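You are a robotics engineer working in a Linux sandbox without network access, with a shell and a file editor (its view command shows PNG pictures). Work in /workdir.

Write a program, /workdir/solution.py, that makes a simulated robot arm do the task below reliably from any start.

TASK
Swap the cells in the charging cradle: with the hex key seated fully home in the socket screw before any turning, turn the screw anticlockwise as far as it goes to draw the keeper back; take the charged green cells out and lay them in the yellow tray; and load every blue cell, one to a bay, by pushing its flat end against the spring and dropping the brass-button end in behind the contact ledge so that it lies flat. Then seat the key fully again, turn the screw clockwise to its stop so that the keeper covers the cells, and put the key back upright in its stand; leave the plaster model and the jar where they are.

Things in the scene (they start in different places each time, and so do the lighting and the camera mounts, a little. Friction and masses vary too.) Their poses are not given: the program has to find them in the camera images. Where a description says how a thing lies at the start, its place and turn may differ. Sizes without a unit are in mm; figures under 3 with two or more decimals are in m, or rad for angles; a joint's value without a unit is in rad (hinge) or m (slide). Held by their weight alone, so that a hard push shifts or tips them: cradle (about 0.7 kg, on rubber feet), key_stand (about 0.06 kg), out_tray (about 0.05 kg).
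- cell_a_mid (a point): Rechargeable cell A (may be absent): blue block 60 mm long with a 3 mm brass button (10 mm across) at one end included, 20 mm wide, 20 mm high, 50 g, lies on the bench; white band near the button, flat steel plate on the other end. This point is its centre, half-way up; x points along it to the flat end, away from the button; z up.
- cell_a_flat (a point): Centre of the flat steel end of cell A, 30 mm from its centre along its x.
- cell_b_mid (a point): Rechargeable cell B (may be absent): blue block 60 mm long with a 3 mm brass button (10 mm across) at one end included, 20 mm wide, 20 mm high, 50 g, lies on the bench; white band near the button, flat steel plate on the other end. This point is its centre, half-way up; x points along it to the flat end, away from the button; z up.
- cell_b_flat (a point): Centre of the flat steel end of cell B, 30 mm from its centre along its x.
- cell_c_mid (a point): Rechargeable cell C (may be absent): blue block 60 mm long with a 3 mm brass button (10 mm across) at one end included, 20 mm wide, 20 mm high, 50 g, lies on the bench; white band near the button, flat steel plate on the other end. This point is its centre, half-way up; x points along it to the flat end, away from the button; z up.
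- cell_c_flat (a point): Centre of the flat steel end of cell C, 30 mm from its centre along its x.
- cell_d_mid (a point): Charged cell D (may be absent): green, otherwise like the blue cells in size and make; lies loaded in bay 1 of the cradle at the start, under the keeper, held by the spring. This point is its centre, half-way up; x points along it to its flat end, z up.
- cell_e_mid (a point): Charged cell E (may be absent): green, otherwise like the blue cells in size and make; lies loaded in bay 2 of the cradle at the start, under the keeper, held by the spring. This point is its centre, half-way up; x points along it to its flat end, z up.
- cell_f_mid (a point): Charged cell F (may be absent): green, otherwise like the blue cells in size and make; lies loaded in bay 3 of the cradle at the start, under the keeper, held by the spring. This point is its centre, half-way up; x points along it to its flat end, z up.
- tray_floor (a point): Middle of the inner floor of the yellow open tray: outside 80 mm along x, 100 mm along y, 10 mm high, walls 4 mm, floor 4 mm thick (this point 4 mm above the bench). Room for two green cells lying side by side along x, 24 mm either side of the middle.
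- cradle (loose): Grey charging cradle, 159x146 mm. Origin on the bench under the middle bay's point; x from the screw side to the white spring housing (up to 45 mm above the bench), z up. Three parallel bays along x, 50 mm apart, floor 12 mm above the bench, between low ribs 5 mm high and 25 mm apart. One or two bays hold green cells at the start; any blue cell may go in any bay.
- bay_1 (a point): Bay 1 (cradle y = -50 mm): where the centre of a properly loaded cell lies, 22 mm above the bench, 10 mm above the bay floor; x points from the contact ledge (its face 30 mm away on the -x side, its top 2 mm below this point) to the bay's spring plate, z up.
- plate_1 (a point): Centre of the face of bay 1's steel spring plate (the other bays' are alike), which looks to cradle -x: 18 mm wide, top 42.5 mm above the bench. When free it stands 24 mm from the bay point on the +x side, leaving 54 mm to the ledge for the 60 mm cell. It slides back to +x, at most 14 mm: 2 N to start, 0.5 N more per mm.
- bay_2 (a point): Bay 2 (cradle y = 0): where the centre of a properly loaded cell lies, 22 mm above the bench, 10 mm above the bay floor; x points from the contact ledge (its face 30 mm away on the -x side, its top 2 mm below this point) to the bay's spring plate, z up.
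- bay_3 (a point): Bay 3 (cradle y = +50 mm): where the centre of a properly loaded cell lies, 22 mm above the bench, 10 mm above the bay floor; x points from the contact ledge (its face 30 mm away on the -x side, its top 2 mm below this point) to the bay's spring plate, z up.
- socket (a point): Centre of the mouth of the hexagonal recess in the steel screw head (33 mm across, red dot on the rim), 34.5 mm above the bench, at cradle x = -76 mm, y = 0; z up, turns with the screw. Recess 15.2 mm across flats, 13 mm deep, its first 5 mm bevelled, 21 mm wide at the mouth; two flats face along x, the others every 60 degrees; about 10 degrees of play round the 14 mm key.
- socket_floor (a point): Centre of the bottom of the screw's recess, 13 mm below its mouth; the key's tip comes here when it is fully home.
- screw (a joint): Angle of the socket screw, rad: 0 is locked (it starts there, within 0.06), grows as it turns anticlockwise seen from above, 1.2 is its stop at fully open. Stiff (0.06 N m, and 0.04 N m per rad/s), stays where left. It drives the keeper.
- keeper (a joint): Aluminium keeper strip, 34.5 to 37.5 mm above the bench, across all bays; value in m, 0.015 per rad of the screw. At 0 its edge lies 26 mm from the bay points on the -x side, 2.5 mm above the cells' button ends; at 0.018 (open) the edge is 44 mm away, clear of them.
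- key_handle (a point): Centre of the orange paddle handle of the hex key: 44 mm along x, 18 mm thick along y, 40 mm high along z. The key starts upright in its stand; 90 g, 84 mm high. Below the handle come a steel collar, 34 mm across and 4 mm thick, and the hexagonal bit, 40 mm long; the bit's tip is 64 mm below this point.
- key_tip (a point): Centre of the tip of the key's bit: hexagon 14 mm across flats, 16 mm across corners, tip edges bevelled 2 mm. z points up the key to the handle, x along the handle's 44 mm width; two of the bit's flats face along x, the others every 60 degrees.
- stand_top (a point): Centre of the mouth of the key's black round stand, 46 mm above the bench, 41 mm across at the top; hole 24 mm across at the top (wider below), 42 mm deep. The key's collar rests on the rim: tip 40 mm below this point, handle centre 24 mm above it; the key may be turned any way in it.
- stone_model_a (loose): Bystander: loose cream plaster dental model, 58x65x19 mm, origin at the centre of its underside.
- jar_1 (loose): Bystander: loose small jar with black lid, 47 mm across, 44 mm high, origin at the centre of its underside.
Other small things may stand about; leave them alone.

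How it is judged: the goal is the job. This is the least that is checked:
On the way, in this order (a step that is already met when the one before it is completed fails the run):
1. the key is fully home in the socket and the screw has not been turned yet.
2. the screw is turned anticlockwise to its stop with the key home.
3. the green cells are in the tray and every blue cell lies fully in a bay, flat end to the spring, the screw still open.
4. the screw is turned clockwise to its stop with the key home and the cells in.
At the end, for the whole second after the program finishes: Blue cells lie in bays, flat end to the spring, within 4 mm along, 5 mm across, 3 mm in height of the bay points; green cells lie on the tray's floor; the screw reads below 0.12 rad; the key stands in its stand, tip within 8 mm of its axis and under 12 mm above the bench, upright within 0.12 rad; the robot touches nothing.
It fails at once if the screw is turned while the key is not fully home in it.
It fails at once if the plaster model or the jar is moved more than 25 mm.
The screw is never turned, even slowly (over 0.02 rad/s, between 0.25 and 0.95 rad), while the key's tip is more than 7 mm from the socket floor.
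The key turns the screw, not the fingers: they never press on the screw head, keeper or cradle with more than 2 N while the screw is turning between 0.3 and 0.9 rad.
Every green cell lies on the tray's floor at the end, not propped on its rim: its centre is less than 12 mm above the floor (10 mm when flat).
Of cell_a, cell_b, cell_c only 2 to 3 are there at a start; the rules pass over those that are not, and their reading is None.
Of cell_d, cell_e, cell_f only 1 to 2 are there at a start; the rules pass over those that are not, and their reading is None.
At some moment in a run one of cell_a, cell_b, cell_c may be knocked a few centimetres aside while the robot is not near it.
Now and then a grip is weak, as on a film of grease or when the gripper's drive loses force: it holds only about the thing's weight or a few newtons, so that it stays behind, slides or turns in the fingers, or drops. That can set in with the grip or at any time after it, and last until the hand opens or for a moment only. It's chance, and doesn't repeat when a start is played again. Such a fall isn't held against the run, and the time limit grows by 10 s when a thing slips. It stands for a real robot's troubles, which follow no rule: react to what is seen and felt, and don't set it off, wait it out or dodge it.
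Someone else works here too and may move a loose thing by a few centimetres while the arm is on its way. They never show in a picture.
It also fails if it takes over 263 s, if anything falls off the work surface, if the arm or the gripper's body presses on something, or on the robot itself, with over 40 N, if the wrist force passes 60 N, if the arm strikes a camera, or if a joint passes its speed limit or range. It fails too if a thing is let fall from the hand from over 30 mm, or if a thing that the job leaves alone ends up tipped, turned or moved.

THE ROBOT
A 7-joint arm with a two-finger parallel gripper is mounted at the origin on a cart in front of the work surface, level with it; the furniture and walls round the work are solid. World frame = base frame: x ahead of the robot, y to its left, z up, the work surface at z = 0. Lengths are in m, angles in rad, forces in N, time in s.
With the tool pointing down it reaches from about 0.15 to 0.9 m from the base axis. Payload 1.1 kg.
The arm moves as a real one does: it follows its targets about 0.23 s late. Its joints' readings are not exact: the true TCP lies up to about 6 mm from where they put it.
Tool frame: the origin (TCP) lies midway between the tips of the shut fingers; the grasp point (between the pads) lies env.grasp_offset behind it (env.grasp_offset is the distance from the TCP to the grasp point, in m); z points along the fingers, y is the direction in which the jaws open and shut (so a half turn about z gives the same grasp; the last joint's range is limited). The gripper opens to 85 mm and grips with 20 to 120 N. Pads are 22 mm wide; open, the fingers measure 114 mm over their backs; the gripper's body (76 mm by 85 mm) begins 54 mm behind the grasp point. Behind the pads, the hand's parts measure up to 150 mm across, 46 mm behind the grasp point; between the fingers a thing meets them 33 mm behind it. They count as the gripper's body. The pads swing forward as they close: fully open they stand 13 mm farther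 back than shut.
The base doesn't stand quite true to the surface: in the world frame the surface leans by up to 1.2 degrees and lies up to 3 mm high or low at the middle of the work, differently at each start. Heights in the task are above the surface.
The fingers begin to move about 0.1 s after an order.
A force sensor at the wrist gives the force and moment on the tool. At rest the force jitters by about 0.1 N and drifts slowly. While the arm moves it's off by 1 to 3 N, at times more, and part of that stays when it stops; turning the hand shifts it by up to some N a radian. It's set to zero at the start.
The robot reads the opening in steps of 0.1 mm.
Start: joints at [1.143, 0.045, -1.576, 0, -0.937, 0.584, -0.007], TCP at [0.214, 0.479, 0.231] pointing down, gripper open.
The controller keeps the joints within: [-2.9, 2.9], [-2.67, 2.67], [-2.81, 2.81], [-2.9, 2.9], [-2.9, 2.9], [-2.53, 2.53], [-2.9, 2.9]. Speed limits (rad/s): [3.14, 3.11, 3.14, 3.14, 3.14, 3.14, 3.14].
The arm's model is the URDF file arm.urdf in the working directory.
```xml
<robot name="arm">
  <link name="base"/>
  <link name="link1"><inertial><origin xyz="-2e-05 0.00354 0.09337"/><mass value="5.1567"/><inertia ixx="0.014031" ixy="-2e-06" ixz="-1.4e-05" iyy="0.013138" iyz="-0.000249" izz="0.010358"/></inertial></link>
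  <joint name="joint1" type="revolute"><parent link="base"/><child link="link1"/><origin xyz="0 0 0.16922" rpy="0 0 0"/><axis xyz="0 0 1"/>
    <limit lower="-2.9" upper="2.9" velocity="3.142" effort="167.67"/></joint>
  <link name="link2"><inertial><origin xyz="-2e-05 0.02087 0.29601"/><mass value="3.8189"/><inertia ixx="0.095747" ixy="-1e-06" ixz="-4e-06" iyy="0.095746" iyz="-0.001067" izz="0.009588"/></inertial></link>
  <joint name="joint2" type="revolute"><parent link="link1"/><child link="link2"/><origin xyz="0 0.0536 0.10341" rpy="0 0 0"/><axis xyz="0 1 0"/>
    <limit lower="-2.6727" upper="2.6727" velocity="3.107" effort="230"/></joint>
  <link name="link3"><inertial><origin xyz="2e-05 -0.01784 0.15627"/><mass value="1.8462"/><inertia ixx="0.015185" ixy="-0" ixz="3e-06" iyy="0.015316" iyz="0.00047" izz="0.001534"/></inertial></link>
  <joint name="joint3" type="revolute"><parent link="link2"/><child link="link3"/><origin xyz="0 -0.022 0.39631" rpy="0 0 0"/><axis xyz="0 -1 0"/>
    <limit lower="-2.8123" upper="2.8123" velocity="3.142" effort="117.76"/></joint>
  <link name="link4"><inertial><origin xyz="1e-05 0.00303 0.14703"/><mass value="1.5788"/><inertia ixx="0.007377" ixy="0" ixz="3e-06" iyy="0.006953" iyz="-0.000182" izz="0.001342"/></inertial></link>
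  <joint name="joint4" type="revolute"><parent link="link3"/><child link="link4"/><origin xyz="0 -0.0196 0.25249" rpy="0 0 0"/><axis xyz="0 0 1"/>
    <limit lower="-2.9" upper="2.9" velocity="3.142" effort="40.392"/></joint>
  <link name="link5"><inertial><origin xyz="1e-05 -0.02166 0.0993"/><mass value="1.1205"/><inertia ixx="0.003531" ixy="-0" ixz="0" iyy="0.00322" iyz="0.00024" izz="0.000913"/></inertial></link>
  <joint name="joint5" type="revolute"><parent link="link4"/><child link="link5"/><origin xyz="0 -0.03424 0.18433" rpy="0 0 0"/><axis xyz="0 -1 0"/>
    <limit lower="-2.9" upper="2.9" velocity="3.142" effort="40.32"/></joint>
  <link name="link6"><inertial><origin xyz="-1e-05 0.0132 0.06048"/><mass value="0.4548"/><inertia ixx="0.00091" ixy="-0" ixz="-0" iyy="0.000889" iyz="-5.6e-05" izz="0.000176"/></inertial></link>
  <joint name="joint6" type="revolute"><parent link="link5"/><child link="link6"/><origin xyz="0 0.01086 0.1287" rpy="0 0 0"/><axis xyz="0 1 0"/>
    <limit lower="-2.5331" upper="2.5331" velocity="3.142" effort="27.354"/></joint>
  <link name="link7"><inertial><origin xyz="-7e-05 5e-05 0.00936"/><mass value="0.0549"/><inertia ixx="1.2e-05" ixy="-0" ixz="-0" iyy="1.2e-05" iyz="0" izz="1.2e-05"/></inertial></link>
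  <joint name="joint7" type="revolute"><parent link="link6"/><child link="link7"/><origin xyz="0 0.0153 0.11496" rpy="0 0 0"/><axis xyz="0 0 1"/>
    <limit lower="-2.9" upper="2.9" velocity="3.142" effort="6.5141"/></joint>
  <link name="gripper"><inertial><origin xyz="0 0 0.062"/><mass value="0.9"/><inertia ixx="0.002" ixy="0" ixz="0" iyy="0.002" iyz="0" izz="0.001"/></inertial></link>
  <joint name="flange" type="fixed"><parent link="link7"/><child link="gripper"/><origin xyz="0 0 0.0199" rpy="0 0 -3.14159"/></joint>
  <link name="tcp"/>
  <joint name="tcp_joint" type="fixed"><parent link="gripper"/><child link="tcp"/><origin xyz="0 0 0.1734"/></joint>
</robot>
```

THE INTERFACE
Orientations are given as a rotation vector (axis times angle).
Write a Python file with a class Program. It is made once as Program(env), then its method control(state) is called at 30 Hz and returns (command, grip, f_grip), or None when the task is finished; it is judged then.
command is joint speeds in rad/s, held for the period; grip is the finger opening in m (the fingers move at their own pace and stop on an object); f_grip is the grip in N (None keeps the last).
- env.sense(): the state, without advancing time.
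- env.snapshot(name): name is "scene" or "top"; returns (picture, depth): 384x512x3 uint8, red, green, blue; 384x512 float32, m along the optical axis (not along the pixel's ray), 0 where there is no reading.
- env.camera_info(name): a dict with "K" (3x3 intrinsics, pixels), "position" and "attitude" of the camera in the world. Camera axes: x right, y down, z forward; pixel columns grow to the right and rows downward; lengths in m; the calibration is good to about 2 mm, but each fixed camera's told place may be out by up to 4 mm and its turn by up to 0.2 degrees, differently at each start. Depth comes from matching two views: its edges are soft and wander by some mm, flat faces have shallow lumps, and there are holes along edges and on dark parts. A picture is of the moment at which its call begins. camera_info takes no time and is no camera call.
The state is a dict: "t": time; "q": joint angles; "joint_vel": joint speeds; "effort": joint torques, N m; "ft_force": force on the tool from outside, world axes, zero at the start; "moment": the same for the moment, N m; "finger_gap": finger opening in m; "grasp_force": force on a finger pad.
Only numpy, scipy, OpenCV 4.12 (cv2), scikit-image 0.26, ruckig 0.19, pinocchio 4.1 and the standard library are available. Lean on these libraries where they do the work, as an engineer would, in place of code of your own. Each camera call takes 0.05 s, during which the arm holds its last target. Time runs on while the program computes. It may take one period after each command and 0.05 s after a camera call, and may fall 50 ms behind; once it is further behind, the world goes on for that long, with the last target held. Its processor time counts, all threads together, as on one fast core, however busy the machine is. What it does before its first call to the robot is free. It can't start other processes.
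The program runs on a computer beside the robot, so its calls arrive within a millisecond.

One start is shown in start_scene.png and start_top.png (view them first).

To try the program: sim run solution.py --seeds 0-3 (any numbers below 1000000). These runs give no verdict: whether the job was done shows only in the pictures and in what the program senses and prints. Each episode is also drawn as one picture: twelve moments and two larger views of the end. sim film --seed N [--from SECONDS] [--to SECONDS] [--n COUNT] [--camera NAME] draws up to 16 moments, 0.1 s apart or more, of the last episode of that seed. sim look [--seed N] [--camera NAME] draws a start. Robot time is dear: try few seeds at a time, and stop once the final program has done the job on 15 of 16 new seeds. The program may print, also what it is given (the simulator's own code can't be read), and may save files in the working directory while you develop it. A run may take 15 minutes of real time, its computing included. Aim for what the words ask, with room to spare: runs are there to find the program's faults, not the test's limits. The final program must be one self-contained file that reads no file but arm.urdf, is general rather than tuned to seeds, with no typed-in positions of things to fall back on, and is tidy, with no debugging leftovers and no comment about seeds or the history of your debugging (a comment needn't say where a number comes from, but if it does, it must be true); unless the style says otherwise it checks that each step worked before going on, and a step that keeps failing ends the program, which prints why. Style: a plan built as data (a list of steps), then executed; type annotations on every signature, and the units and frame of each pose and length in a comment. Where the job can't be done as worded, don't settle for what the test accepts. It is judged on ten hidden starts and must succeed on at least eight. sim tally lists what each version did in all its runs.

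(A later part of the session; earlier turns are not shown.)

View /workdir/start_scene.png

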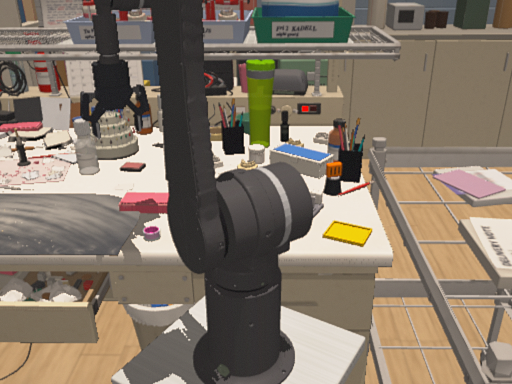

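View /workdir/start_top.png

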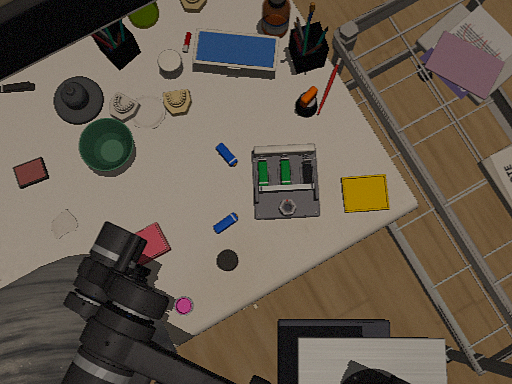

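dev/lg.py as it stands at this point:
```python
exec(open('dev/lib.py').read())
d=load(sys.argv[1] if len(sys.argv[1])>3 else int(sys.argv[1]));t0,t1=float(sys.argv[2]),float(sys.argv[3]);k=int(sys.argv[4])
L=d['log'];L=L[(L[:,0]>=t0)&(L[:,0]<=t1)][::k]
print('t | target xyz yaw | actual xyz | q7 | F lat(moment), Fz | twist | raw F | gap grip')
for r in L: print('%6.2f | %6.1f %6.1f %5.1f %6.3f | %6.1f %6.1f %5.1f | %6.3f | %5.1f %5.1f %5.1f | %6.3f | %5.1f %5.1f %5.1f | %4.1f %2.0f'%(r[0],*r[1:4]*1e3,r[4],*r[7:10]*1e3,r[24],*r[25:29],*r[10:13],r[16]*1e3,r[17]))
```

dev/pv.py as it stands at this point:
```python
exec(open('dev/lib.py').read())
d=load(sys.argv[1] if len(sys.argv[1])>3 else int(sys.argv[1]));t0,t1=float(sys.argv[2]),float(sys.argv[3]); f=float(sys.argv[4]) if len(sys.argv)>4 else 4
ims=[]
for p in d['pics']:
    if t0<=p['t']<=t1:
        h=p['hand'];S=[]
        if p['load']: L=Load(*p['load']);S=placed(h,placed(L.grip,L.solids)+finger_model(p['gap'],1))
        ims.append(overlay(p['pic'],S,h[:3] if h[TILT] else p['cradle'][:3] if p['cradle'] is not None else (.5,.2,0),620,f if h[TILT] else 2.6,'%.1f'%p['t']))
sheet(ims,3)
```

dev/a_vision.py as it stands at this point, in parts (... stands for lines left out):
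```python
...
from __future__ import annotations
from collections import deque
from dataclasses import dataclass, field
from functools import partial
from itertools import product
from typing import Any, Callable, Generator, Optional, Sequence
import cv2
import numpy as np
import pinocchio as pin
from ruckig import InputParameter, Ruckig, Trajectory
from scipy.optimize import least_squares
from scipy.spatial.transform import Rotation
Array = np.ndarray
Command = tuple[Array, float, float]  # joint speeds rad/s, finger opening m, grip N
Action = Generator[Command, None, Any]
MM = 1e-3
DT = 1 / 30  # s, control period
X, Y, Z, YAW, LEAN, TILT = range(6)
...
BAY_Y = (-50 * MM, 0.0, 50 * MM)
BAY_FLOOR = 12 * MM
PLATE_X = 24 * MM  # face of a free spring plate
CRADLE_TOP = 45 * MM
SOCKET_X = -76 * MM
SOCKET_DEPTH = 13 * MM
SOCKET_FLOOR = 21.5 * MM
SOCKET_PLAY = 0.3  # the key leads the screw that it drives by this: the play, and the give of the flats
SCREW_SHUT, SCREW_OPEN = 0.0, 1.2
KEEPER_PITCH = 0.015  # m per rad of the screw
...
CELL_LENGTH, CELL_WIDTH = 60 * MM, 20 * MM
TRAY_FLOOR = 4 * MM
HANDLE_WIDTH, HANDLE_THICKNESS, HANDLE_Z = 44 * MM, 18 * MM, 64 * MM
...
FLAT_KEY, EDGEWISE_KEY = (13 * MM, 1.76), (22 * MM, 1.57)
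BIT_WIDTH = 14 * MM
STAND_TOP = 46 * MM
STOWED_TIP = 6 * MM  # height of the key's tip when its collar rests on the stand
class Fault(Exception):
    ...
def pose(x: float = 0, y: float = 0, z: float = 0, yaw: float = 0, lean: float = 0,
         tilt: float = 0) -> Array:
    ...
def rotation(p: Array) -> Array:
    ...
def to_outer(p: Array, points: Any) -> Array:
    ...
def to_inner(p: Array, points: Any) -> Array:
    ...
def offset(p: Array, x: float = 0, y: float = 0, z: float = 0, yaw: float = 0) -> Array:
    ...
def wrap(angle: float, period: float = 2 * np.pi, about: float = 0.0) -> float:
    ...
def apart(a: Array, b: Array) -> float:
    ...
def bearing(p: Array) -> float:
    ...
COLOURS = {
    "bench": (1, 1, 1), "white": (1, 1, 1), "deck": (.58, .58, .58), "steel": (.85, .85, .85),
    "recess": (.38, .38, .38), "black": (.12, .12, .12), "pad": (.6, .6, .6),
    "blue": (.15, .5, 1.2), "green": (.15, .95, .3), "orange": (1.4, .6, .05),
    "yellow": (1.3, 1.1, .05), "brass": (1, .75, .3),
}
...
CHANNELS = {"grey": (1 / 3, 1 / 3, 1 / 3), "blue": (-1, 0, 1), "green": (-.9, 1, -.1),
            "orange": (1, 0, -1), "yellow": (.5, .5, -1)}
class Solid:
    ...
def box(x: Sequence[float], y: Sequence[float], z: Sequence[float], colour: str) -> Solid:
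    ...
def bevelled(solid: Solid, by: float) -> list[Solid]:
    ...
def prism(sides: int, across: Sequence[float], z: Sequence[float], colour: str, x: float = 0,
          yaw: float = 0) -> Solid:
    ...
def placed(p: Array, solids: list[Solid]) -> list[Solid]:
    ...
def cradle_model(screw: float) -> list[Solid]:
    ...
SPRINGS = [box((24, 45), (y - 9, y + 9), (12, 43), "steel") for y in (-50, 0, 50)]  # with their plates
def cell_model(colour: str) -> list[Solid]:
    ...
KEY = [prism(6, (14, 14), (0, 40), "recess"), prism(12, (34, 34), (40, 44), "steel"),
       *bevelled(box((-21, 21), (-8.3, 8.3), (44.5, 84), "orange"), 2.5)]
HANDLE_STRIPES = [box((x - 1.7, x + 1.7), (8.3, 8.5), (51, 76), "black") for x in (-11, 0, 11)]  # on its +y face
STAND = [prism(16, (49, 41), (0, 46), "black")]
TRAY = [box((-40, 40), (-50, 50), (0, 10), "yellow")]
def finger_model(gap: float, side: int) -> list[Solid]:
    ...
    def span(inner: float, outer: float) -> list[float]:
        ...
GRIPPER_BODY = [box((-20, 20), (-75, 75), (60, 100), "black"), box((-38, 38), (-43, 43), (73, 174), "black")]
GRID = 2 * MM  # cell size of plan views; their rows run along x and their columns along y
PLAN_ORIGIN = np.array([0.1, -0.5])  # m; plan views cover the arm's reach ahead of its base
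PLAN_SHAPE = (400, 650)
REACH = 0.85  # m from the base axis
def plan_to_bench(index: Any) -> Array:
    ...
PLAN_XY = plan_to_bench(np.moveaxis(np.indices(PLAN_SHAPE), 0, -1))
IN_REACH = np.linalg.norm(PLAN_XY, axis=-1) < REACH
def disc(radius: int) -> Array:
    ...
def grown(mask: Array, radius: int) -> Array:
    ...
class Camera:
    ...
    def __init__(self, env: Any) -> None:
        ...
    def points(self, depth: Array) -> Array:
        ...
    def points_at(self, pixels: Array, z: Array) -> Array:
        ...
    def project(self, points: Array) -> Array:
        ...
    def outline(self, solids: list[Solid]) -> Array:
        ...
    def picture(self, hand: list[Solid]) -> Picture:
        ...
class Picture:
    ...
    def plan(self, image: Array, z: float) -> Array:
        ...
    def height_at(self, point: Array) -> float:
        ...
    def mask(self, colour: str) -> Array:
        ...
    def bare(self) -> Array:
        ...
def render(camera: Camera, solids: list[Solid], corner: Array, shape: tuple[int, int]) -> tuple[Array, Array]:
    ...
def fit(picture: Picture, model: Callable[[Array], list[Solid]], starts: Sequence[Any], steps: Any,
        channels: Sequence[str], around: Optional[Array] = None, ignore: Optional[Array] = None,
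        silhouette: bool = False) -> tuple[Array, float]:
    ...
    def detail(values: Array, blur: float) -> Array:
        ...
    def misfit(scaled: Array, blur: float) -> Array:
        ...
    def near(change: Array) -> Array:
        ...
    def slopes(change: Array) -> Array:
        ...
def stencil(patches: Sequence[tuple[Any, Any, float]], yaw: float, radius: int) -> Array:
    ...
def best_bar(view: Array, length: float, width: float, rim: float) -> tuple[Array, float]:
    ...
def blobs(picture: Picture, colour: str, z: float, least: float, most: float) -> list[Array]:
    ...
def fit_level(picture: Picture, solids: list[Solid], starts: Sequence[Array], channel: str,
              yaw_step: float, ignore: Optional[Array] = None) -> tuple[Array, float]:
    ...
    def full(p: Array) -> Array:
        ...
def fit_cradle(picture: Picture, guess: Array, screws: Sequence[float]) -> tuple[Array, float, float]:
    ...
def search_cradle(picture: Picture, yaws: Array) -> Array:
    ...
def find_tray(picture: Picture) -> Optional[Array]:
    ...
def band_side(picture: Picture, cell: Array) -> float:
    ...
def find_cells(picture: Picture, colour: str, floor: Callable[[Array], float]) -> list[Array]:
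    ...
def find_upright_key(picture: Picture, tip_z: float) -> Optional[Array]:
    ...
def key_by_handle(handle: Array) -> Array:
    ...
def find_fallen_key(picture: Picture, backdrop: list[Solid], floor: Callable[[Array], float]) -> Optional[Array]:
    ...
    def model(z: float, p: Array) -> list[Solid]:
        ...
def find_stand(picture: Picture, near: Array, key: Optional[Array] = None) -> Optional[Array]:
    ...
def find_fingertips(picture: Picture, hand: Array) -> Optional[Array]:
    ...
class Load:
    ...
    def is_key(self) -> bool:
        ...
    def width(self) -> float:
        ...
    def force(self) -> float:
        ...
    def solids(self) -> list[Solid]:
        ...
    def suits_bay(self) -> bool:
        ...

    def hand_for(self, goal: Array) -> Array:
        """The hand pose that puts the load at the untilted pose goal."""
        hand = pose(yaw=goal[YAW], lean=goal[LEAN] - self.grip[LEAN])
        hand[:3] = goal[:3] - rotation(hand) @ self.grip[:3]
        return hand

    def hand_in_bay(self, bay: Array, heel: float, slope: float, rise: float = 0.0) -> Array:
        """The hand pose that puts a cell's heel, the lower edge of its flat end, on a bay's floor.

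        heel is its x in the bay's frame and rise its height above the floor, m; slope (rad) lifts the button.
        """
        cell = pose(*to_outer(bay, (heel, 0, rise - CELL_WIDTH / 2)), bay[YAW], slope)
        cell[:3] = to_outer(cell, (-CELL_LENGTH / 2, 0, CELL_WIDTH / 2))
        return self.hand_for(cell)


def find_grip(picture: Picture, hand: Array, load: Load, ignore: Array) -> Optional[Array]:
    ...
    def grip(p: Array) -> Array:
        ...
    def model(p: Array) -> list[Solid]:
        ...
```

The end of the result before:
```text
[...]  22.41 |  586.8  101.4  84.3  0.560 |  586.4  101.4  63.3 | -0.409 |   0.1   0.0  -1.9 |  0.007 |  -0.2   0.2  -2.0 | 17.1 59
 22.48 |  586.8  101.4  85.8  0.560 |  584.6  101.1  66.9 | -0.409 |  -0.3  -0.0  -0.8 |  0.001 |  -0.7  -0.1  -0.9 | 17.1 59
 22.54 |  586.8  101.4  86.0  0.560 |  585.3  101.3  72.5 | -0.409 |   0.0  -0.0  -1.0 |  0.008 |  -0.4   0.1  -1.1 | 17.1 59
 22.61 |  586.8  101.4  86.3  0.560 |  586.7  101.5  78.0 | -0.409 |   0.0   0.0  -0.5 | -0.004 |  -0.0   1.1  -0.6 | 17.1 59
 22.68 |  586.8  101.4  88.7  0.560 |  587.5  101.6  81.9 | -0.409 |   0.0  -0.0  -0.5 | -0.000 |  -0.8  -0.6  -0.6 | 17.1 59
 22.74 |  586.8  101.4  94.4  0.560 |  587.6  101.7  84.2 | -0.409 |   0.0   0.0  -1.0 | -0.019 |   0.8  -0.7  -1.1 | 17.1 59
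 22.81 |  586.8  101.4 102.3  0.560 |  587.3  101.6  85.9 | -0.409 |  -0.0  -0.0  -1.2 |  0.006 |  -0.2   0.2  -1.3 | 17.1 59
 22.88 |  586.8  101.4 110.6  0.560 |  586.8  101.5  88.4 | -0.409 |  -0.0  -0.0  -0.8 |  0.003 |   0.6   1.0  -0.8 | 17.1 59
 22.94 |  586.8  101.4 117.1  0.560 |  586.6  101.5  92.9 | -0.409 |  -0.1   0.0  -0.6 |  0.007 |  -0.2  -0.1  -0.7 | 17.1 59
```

```bash
cd /workdir; grep -n -A8 "48.6 lay" dev/old/*4689.txt; cat dev/lib.py; cp dev/old/*4689.pkl dev/old/*4049.pkl dev/runs/; python dev/lg.py 4689 53.5 58.6 3; grep -n -B8 -A12 "125.3 shut" dev/old/*4049.txt; grep -n -A28 "^def find_upright_key" dev/a_vision.py; python dev/pv.py 4049 126 146
```

```text
45:48.6 lay green cell 1 in the tray
46-        48.6 choose 6.34 [-0.006, 0.0, 0.002, 0.0, -0.0, 0.0] 0.034
47-        53.8 grasp 18.542 50.603 [-3.1879, -0.6043, 9.9869]
48-        55.9 peeled [3.3488, -0.0117, -0.5903] [6.3543, -1.187, -1.2175]
49-58.4   the cell does not come free of the cradle
50-        61.2 cradle [-4.2697, 0.4059] -0.0024 1.1864 0.8062
51-        61.2 cradle again [-4.2074, 0.413] -0.0025 1.1889 0.8069
52-        61.2 blue [0.4227, 0.3935, 0.01, 4.2615, 0.0, 0.0] 0.9736 0.9285 0.8451
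53-        61.2 blue [0.4933, 0.4009, 0.01, 0.145, 0.0, 0.0] 0.8853 0.9443 0.8611
import pickle,glob,sys,numpy as np,cv2
sys.path.insert(0,'dev')
src=''.join(open('dev/'+f).read() for f in ('a_vision.py','b_scene.py','c_task.py'))
exec(src)
np.set_printoptions(precision=4,suppress=True,linewidth=200)
def DEBUG(*a): print('    ',*[np.round(x,4) if not isinstance(x,str) and x is not None else x for x in a])
def load(name):
    f=sorted(glob.glob('dev/runs/*.pkl'))[name] if isinstance(name,int) else glob.glob('dev/runs/*%s.pkl'%name)[0]
    d=pickle.load(open(f,'rb')); cam=Camera.__new__(Camera); vars(cam).update(d['cam'])
    for p in d['pics']: p['pic']=Picture(cam,p['rgb'].astype('f4'),p['points'].astype('f8'),p['hidden'])
    return d
def overlay(pic,solids,c,S=640,f=5,text=''):
    uv=pic.camera.project(np.asarray(c,float)); M=np.array([[f,0,S/2-f*uv[0]],[0,f,S/2-f*uv[1]]])
    o=cv2.warpAffine((np.sqrt(pic.rgb[...,::-1].clip(0))*220).clip(0,255).astype('u1'),M,(S,S),flags=cv2.INTER_CUBIC)
    for s in solids:
        p=pic.camera.project(s.corners)@M[:,:2].T+M[:,2]
        cv2.polylines(o,[cv2.convexHull((p*16).astype(np.int32))],True,(255,0,255),1,cv2.LINE_AA,4)
    cv2.putText(o,text,(5,20),0,.6,(0,0,255),2)
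    return o
def sheet(ims,n,name='pics/a.png'):
    ims=ims+[ims[0]*0]*(-len(ims)%n)
    cv2.imwrite(name,np.vstack([np.hstack(ims[i:i+n]) for i in range(0,len(ims),n)]))
t | target xyz yaw | actual xyz | q7 | F lat(moment), Fz | twist | raw F | gap grip
 53.51 |  498.1  193.5  20.0 -0.049 |  498.7  193.5  20.9 |  0.406 |   0.0   0.1  -0.2 |  0.006 |   0.2  -0.3  -0.3 | 34.0  0
 53.61 |  498.1  193.5  20.0 -0.049 |  498.8  193.6  20.8 |  0.406 |   0.1  -0.0  -0.3 | -0.007 |   0.3  -0.4  -0.4 | 30.5  0
 53.71 |  498.1  193.5  20.0 -0.049 |  498.9  193.6  20.9 |  0.406 |  -2.7  -0.2  12.2 | -0.033 |  -2.4  -0.3  12.2 | 18.5 51
 53.81 |  498.9  193.6  21.2 -0.049 |  498.9  193.6  20.9 |  0.406 |  -3.2  -0.6  10.0 | -0.024 |  -2.6  -0.6   9.9 | 18.5 51
 53.91 |  499.2  193.6  22.5 -0.049 |  498.9  193.6  20.9 |  0.406 |  -3.1  -0.5  10.2 | -0.028 |  -2.6  -0.6  10.2 | 18.5 51
 54.01 |  499.5  193.6  23.1 -0.049 |  498.8  193.5  20.9 |  0.404 |  -0.7   4.4   4.6 | -0.054 |  -0.7   4.0   4.5 | 18.5 50
 54.11 |  499.8  193.5  23.0 -0.049 |  498.8  193.4  21.1 |  0.395 |   1.8   3.3   1.7 | -0.023 |   0.6   3.1   1.6 | 18.5 49
 54.21 |  500.1  193.5  23.3 -0.049 |  498.8  193.3  21.6 |  0.384 |  -2.3   2.3   3.7 |  0.007 |  -2.5   1.6   3.6 | 18.5 50
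 54.31 |  500.5  193.5  24.0 -0.049 |  498.8  193.2  22.2 |  0.372 |  -3.7   2.3   3.4 | -0.005 |  -3.9   2.2   3.3 | 18.5 50
 54.41 |  500.9  193.5  24.7 -0.049 |  499.1  193.2  22.7 |  0.361 |  -4.7   2.4   3.5 | -0.012 |  -4.2   2.0   3.4 | 18.5 50
 54.51 |  501.3  193.5  25.2 -0.049 |  499.3  193.1  23.2 |  0.351 |  -4.8   2.1   2.4 | -0.029 |  -5.3   1.8   2.3 | 18.5 50
 54.61 |  501.7  193.4  25.8 -0.049 |  499.4  193.0  23.8 |  0.341 |  -5.1   2.3   2.8 | -0.036 |  -4.6   1.8   2.7 | 18.5 50
 54.71 |  502.1  193.4  26.4 -0.049 |  499.5  193.0  24.3 |  0.332 |  -5.5   2.2   2.8 | -0.054 |  -5.6   2.5   2.8 | 18.5 50
 54.81 |  502.1  193.4  26.4 -0.049 |  499.6  192.9  24.9 |  0.324 |  -5.8   2.0   2.4 | -0.046 |  -5.2   1.9   2.4 | 18.5 50
 54.91 |  500.2  193.5  26.5 -0.049 |  500.2  192.8  25.1 |  0.319 |  -6.3   1.9   3.5 | -0.041 |  -6.1   1.4   3.4 | 18.5 50
 55.01 |  498.3  193.6  26.5 -0.049 |  500.1  192.8  25.3 |  0.316 |  -5.9   1.8   3.1 | -0.042 |  -5.5   1.2   3.0 | 18.5 50
 55.11 |  496.4  193.7  26.2 -0.049 |  499.4  192.8  25.4 |  0.315 |  -1.2   0.7  -0.7 | -0.035 |  -2.1   0.4  -0.8 | 18.4 49
 55.21 |  494.5  193.8  25.8 -0.049 |  498.8  192.7  25.5 |  0.315 |  -1.0   1.1  -0.8 | -0.036 |  -2.4   1.0  -0.9 | 18.4 49
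 55.31 |  492.5  193.9  25.8 -0.049 |  498.7  192.8  25.5 |  0.315 |  -1.1   0.0  -0.4 | -0.016 |  -1.9  -0.2  -0.5 | 18.4 49
 55.41 |  490.6  194.0  25.6 -0.049 |  498.3  192.9  25.5 |  0.315 |   1.3   0.0  -1.1 |  0.001 |   0.2  -0.2  -1.1 | 18.4 49
 55.51 |  488.7  194.1  25.5 -0.049 |  496.5  192.7  25.9 |  0.315 |   1.2  -0.0  -1.1 |  0.009 |   0.2   0.1  -1.1 | 18.4 49
 55.61 |  486.8  194.2  25.4 -0.049 |  493.7  193.1  26.1 |  0.316 |   1.2  -0.1  -1.2 | -0.003 |   0.1   0.3  -1.2 | 18.4 49
 55.71 |  486.8  194.2  25.5 -0.049 |  491.3  193.6  26.1 |  0.317 |   3.5  -0.9  -1.0 |  0.072 |   1.8  -1.1  -1.1 | 18.4 49
 55.81 |  486.8  194.2  25.5 -0.049 |  491.0  194.0  26.3 |  0.318 |   6.0  -2.4  -1.1 |  0.201 |   5.1  -2.4  -1.2 | 18.4 49
 55.91 |  486.8  194.2  26.2 -0.049 |  490.1  194.2  26.4 |  0.318 |   6.4  -1.2  -1.2 |  0.089 |   5.5  -1.4  -1.3 | 18.4 49
 56.01 |  486.8  194.2  28.4 -0.049 |  489.5  194.3  26.3 |  0.319 |   6.4  -1.2  -1.1 |  0.072 |   5.3  -1.5  -1.2 | 18.4 49
 56.11 |  486.8  194.2  23.4 -0.049 |  488.9  194.4  26.7 |  0.319 |   6.4  -0.7  -3.7 |  0.035 |   3.8  -0.9  -3.7 | 18.4 49
 56.21 |  486.8  194.2  26.7 -0.049 |  488.0  194.6  27.3 |  0.319 |   6.0  -0.6  -3.3 |  0.041 |   3.4  -1.4  -3.4 | 18.4 49
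 56.31 |  486.8  194.2  26.7 -0.049 |  487.9  194.6  27.2 |  0.319 |   6.5  -0.5  -3.6 |  0.004 |   4.4  -0.9  -3.6 | 18.4 49
 56.41 |  487.0  194.2  26.5 -0.049 |  487.3  194.5  27.3 |  0.319 |   6.1  -0.1  -4.1 | -0.026 |   3.8  -0.6  -4.1 | 18.4 49
 56.51 |  487.5  194.1  26.3 -0.049 |  487.0  194.5  27.2 |  0.319 |   5.6  -0.8  -2.8 |  0.047 |   3.5  -1.2  -2.9 | 18.4 49
 56.61 |  488.2  194.1  25.8 -0.049 |  487.0  194.8  26.7 |  0.320 |   4.4  -2.0  -0.8 |  0.184 |   4.3  -2.1  -0.8 | 18.4 49
 56.71 |  489.1  194.0  25.3 -0.049 |  487.0  195.3  26.5 |  0.322 |   3.5  -1.1  -0.6 |  0.099 |   3.2  -1.1  -0.6 | 18.4 49
 56.81 |  489.9  194.0  24.8 -0.049 |  487.1  195.3  26.3 |  0.326 |   2.3   0.2  -0.9 | -0.018 |   1.8  -0.3  -0.9 | 18.4 49
 56.91 |  490.7  193.9  24.4 -0.049 |  487.0  194.7  25.9 |  0.330 |   1.9   0.2  -0.4 | -0.035 |   1.3   0.1  -0.5 | 18.4 49
 57.01 |  491.6  193.9  23.9 -0.049 |  487.4  194.2  25.5 |  0.335 |   0.9  -0.1  -0.2 |  0.003 |   0.3  -0.6  -0.3 | 18.4 49
 57.11 |  492.4  193.8  23.4 -0.049 |  489.1  194.1  25.0 |  0.340 |   0.2   0.0   0.4 | -0.021 |   0.4   0.1   0.4 | 18.4 49
 57.21 |  493.2  193.8  22.9 -0.049 |  489.5  194.0  24.9 |  0.345 |  -4.4   0.4   5.2 | -0.030 |  -2.0  -0.2   5.2 | 18.4 50
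 57.31 |  494.1  193.7  22.4 -0.049 |  489.7  194.0  25.0 |  0.351 |  -8.5   0.8  10.4 | -0.021 |  -4.3   0.3  10.4 | 18.4 50
 57.41 |  494.9  193.7  21.9 -0.049 |  490.5  194.1  24.9 |  0.358 |  -9.3   0.8  12.2 | -0.029 |  -4.9   0.8  12.1 | 18.4 51
 57.51 |  495.7  193.6  21.4 -0.049 |  491.8  194.0  24.5 |  0.364 |  -9.0   1.1  13.8 | -0.036 |  -4.4   1.0  13.7 | 18.4 51
 57.61 |  496.6  193.6  20.9 -0.049 |  492.6  194.0  24.3 |  0.371 |  -9.3  -0.8  13.4 | -0.039 |  -4.7  -0.7  13.3 | 18.4 51
 57.71 |  497.3  193.5  20.5 -0.049 |  493.2  193.9  24.1 |  0.379 | -11.3   1.5  19.6 | -0.105 |  -6.5   1.3  19.5 | 18.4 52
 57.81 |  497.8  193.5  20.2 -0.049 |  493.7  193.9  24.0 |  0.387 | -12.9  -0.1  22.2 | -0.070 |  -7.5   0.3  22.2 | 18.4 52
 57.91 |  498.0  193.5  20.0 -0.049 |  494.2  193.9  23.9 |  0.394 | -13.8  -0.0  23.2 | -0.058 |  -9.0  -0.4  23.2 | 18.4 53
 58.01 |  498.1  193.5  20.0 -0.049 |  494.6  193.8  23.8 |  0.399 | -13.9  -0.2  24.6 | -0.100 |  -9.2  -0.2  24.5 | 18.4 53
 58.11 |  498.1  193.5  20.0 -0.049 |  495.1  193.8  23.6 |  0.403 | -13.2  -0.8  25.1 | -0.098 |  -9.1  -0.4  25.0 | 18.4 53
 58.21 |  498.1  193.5  20.0 -0.049 |  496.9  194.1  23.1 |  0.404 |  -0.5  -0.1  -0.5 | -0.010 |  -1.4   0.0  -0.5 | 22.0  0
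 58.31 |  498.1  193.5  20.0 -0.049 |  499.0  194.0  21.9 |  0.405 |  -0.1  -0.1  -0.7 | -0.010 |  -0.2  -0.3  -0.8 | 29.9  0
 58.41 |  498.1  193.5  20.0 -0.049 |  498.6  193.8  21.5 |  0.406 |  -0.0  -0.0  -0.2 |  0.013 |  -0.1  -0.2  -0.3 | 29.9  0
 58.51 |  498.1  193.5  22.1 -0.049 |  498.8  193.9  21.5 |  0.406 |   0.0  -0.0  -0.4 | -0.002 |   0.5  -0.2  -0.5 | 29.9  0
98-        125.3 cradle [-0.042, 0.2183] 0.0011 1.2304 0.704
99-        125.3 blue [0.4868, 0.1848, 0.022, 0.0459, 0.0, 0.0] 0.8435 0.9716 0.7934
100-        125.3 blue [0.4883, 0.1348, 0.022, 0.0508, 0.0, 0.0] 0.8724 0.9728 0.8715
101-        125.3 green [0.4689, 0.0305, 0.014, 0.0777, 0.0, 0.0] 0.8822 0.9422 0.8549
102-        125.3 green [0.4729, -0.0151, 0.014, 0.0819, 0.0, 0.0] 0.8661 0.934 1.1957
103-        125.3 key [0.6184, 0.1877, 0.006, 0.0065, 0.0, 0.0] 0.9509
104-        125.3 stand [0.6172, 0.1894] 0.7509 0.9723
105-        125.3 survey [[0.7953, -1.0533], [0.4677, -51.0565]] [[-0.4984, 23.6309], [-0.2261, -22.1017]]
106:125.3 shut the keeper
107-        128.4 key [0.62, 0.1883, 0.006, -0.0166, 0.0, 0.0] 0.708
108-128.4   the key is no longer to be seen
109-        131.0 cradle [-0.0885, 0.0424] -0.0003 1.214 0.7055
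110-        131.0 blue [0.4865, 0.1848, 0.022, 0.0414, 0.0, 0.0] 0.8408 0.9687 0.8372
111-        131.0 blue [0.4884, 0.1348, 0.022, 0.0508, 0.0, 0.0] 0.8752 0.9728 0.9188
112-        131.0 green [0.4691, 0.0306, 0.014, 0.075, 0.0, 0.0] 0.8793 0.9416 0.8308
113-        131.0 green [0.4729, -0.0151, 0.014, 0.0848, 0.0, 0.0] 0.8644 0.9381 1.1628
114-        131.0 key [0.6186, 0.1879, 0.006, 0.0057, 0.0, 0.0] 0.9501
115-        131.0 stand [0.6172, 0.1895] 0.7429 0.971
116-        131.0 survey [[0.6315, -1.0752], [0.6826, -51.0631]] [[-0.3088, 23.6722], [-0.2544, -22.1243]]
117-131.0 shut the keeper
118-        134.0 key [0.62, 0.1885, 0.006, -0.031, 0.0, 0.0] 0.7154
530:def find_upright_key(picture: Picture, tip_z: float) -> Optional[Array]:
531-    """The pose of the key if it stands upright with its tip at height tip_z, m."""
532-    best, best_score = None, .75
533-    for view in blobs(picture, "orange", tip_z + 80 * MM, 500 * MM ** 2, 1900 * MM ** 2):
534-        guess, _ = best_bar(view, HANDLE_WIDTH, HANDLE_THICKNESS, .3)
535-        guess[Z] = tip_z
536-        key, score = fit_level(picture, KEY[2:], [guess], "orange", .05, picture.hidden)
537-        DEBUG("key", key, score)
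538-        if score > best_score:
539-            best, best_score = key, score
540-    return best
541-
542-
543-def key_by_handle(handle: Array) -> Array:
544-    """The key's pose, given the pose of the centre of its handle."""
545-    return pose(*to_outer(handle, (0, 0, -HANDLE_Z)), *handle[YAW:])
546-
547-
548-def find_fallen_key(picture: Picture, backdrop: list[Solid], floor: Callable[[Array], float]) -> Optional[Array]:
549-    """The pose of the handle's centre as the key lies on the bench or on the solids backdrop.
550-
551-    Its yaw points from the tip to the handle; its spin about its own axis is left out.
552-    floor gives the height (m) of what lies under a pose.
553-    """
554-    def model(z: float, p: Array) -> list[Solid]:
555-        """The handle at height z (m); p holds its x and y (m) and its yaw, lean and spin (rad)."""
556-        key = key_by_handle(pose(p[0], p[1], z, p[2], p[3]))
557-        parts = KEY if to_inner(key, eye)[Z] > 0 else KEY[::-1]
558-        return backdrop + placed(key, placed(pose(yaw=p[4] % np.pi), parts))
```

View /workdir/pics/a.png

```bash
cd /workdir; grep -h "peeled" dev/old/*.txt dev/runs/*.txt | tail -40; grep -n -A16 "def hand_in_bay" dev/a_vision.py; grep -n -A45 "^def cradle_model" dev/a_vision.py; sed -n 1,75p dev/a_vision.py
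```

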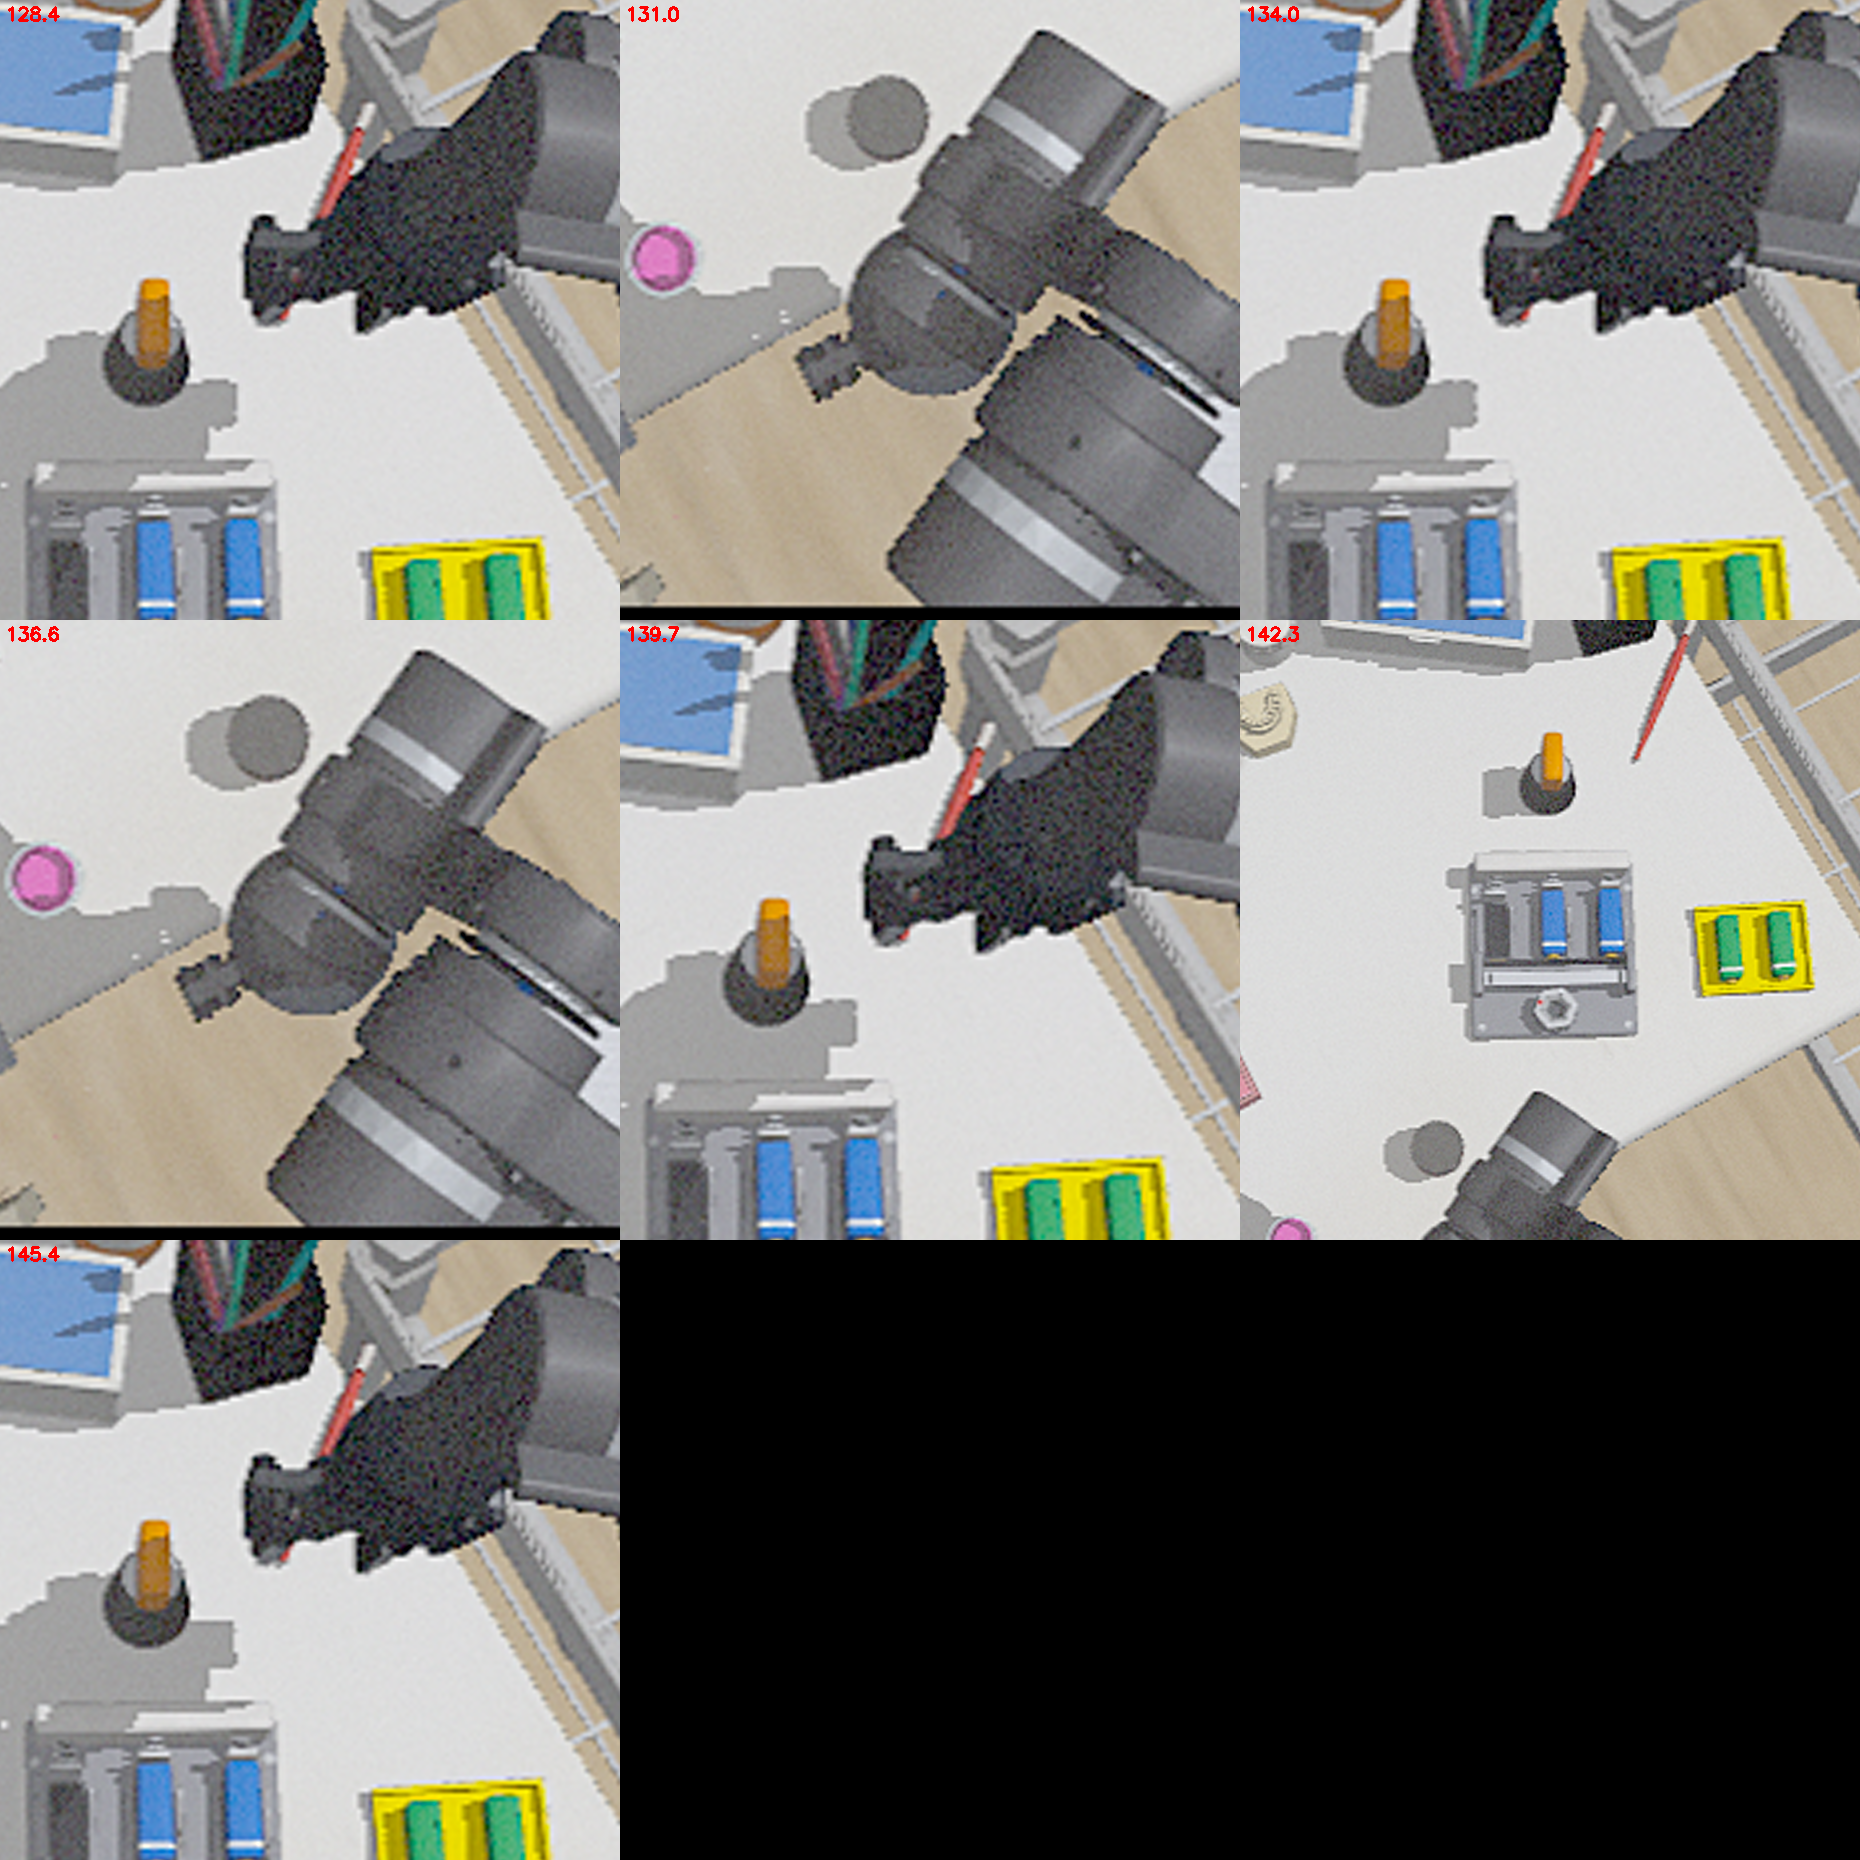

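```text
        54.9 peeled [1.9022, 0.1237, -0.5768] [1.1535, 0.0302, -0.5552]
        57.8 peeled [2.5524, 0.4556, -0.3417] [1.1806, 0.2812, 0.1351]
        56.8 peeled [2.7992, 0.0924, -0.475] [1.195, 0.0834, -0.6592]
        73.9 peeled [2.7101, -0.0076, -0.4949] [1.1845, 0.0195, -0.4965]
        55.9 peeled [3.3488, -0.0117, -0.5903] [6.3543, -1.187, -1.2175]
        68.7 peeled [2.5251, 0.2367, -0.3911] [2.7937, -0.3522, 1.0363]
        85.9 peeled [2.4215, -0.2764, -0.4211] [1.2115, -0.0373, -0.1108]
        54.6 peeled [3.164, 0.1979, -0.5015] [1.0962, 0.3271, -0.9545]
        69.8 peeled [2.9228, 0.6722, -0.5653] [1.1863, 0.2014, -0.8938]
        56.6 peeled [2.5869, 0.1025, -0.4083] [1.13, -0.0443, -0.4404]
649:    def hand_in_bay(self, bay: Array, heel: float, slope: float, rise: float = 0.0) -> Array:
650-        """The hand pose that puts a cell's heel, the lower edge of its flat end, on a bay's floor.
651-
652-        heel is its x in the bay's frame and rise its height above the floor, m; slope (rad) lifts the button.
653-        """
654-        cell = pose(*to_outer(bay, (heel, 0, rise - CELL_WIDTH / 2)), bay[YAW], slope)
655-        cell[:3] = to_outer(cell, (-CELL_LENGTH / 2, 0, CELL_WIDTH / 2))
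656-        return self.hand_for(cell)
657-
658-
659-def find_grip(picture: Picture, hand: Array, load: Load, ignore: Array) -> Optional[Array]:
660-    """The pose in the hand frame of the load, seen in the tilted hand at pose hand."""
661-    centre = np.array([0, 0, HANDLE_Z if load.is_key else 0])  # m, the middle of the coloured part
662-    coloured = load.solids[2:] + HANDLE_STRIPES * (not load.crosswise) if load.is_key else load.solids
663-
664-    def grip(p: Array) -> Array:
665-        turned = pose(lean=p[2])
159:def cradle_model(screw: float) -> list[Solid]:
160-    """Cradle frame; screw is the screw's angle, rad."""
161-    edge = -26 - screw * KEEPER_PITCH / MM
162-    return [box((-98, 61), (-73, 73), (0, 12), "deck"),
163-            *[box((-25, 23), (y - 10.5, y + 10.5), (12, 12.1), "black") for y in (-50, 0, 50)],
164-            box((-34.5, -30), (-62, 62), (12, 20), "black"),
165-            box((44.5, 60), (-67, 67), (12, 45), "white"),
166-            *[box((-62, -26), (y - 4, y + 4), (12, 39), "deck") for y in (-67, 67)],
167-            box((edge - 12, edge + .5), (-62, 62), (34.5, 37.5), "white"),
168-            prism(6, (33, 33), (20, 34.5), "steel", -76, screw),
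169-            prism(6, (19, 19), (33, 33.1), "recess", -76, screw)]
170-
171-
172-SPRINGS = [box((24, 45), (y - 9, y + 9), (12, 43), "steel") for y in (-50, 0, 50)]  # with their plates
173-
174-
175-def cell_model(colour: str) -> list[Solid]:
176-    """Cell frame."""
177-    half = (-9.4, 9.4)  # the edges are rounded
178-    return [box((-30, -27), (-4.5, 4.5), (-4.5, 4.5), "brass"), box((-27, -22), half, half, colour),
179-            box((-22, -19), half, half, "white"), box((-19, 29), half, half, colour)]
180-
181-
182-# Key frame; the stand's and the tray's origins are on the bench under their middles.
183-KEY = [prism(6, (14, 14), (0, 40), "recess"), prism(12, (34, 34), (40, 44), "steel"),
184-       *bevelled(box((-21, 21), (-8.3, 8.3), (44.5, 84), "orange"), 2.5)]
185-HANDLE_STRIPES = [box((x - 1.7, x + 1.7), (8.3, 8.5), (51, 76), "black") for x in (-11, 0, 11)]  # on its +y face
186-STAND = [prism(16, (49, 41), (0, 46), "black")]
187-TRAY = [box((-40, 40), (-50, 50), (0, 10), "yellow")]
188-
189-
190-def finger_model(gap: float, side: int) -> list[Solid]:
191-    """Hand frame: the finger on the +y (side 1) or -y (side -1) side at an opening of gap, m."""
192-    def span(inner: float, outer: float) -> list[float]:
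193-        return sorted(side * (gap / MM / 2 + d) for d in (inner, outer))
194-    parts = [box((-11, 11), span(0, 6.5), (0, 37.5), "pad"), box((-7, 7), span(6.5, 13), (5.5, 50), "black"),
195-             box((-14, 14), span(2, 30), (45, 75), "black")]
196-    return parts if side > 0 else parts[::-1]
197-
198-
199-GRIPPER_BODY = [box((-20, 20), (-75, 75), (60, 100), "black"), box((-38, 38), (-43, 43), (73, 174), "black")]
200-
201-
202-# -------------------------------------------------------------------------------------- vision
203-
204-GRID = 2 * MM  # cell size of plan views; their rows run along x and their columns along y
"""Swap the cells in the charging cradle.

Units: m, rad, N and s throughout; the constant MM turns millimetres into metres.

Frames:
  bench  the world frame, leaned and raised so that the work surface is z = 0. Every pose is in
         this frame unless its comment says otherwise.
  hand   origin at the TCP, z up the fingers towards the wrist, y along the jaws' travel.
  cradle, cell, tray, key  as in the task's description; the key's origin is its tip.

A pose is the vector (x, y, z, yaw, lean, tilt): turn by yaw about z and by lean about the turned
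y axis, then tip the whole by tilt about the bench's x axis.

Things are found in the top camera by fitting rendered models to the picture. The arm is matched
to the camera by touching the bench and by showing its fingertips.
"""
from __future__ import annotations

from collections import deque
from dataclasses import dataclass, field
from functools import partial
from itertools import product
from typing import Any, Callable, Generator, Optional, Sequence

import cv2
import numpy as np
import pinocchio as pin
from ruckig import InputParameter, Ruckig, Trajectory
from scipy.optimize import least_squares
from scipy.spatial.transform import Rotation

Array = np.ndarray
Command = tuple[Array, float, float]  # joint speeds rad/s, finger opening m, grip N
Action = Generator[Command, None, Any]

MM = 1e-3
DT = 1 / 30  # s, control period
X, Y, Z, YAW, LEAN, TILT = range(6)

# Cradle frame: lengths in m, angles in rad.
BAY_Y = (-50 * MM, 0.0, 50 * MM)
BAY_FLOOR = 12 * MM
PLATE_X = 24 * MM  # face of a free spring plate
CRADLE_TOP = 45 * MM
SOCKET_X = -76 * MM
SOCKET_DEPTH = 13 * MM
SOCKET_FLOOR = 21.5 * MM
SOCKET_PLAY = 0.3  # the key leads the screw that it drives by this: the play, and the give of the flats
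SCREW_SHUT, SCREW_OPEN = 0.0, 1.2
KEEPER_PITCH = 0.015  # m per rad of the screw
# Other things, in their own frames, m.
CELL_LENGTH, CELL_WIDTH = 60 * MM, 20 * MM
TRAY_FLOOR = 4 * MM
HANDLE_WIDTH, HANDLE_THICKNESS, HANDLE_Z = 44 * MM, 18 * MM, 64 * MM
# Height (m) of the handle's centre and lean (rad) of a key on the bench, on its handle's face and on its edge.
FLAT_KEY, EDGEWISE_KEY = (13 * MM, 1.76), (22 * MM, 1.57)
BIT_WIDTH = 14 * MM
STAND_TOP = 46 * MM
STOWED_TIP = 6 * MM  # height of the key's tip when its collar rests on the stand


class Fault(Exception):
    """An attempt at a step did not work; the text says why."""


# ------------------------------------------------------------------------------------ geometry

def pose(x: float = 0, y: float = 0, z: float = 0, yaw: float = 0, lean: float = 0,
         tilt: float = 0) -> Array:
    return np.array([x, y, z, yaw, lean, tilt], float)


def rotation(p: Array) -> Array:
    return Rotation.from_euler("yzx", p[[LEAN, YAW, TILT]]).as_matrix()
```

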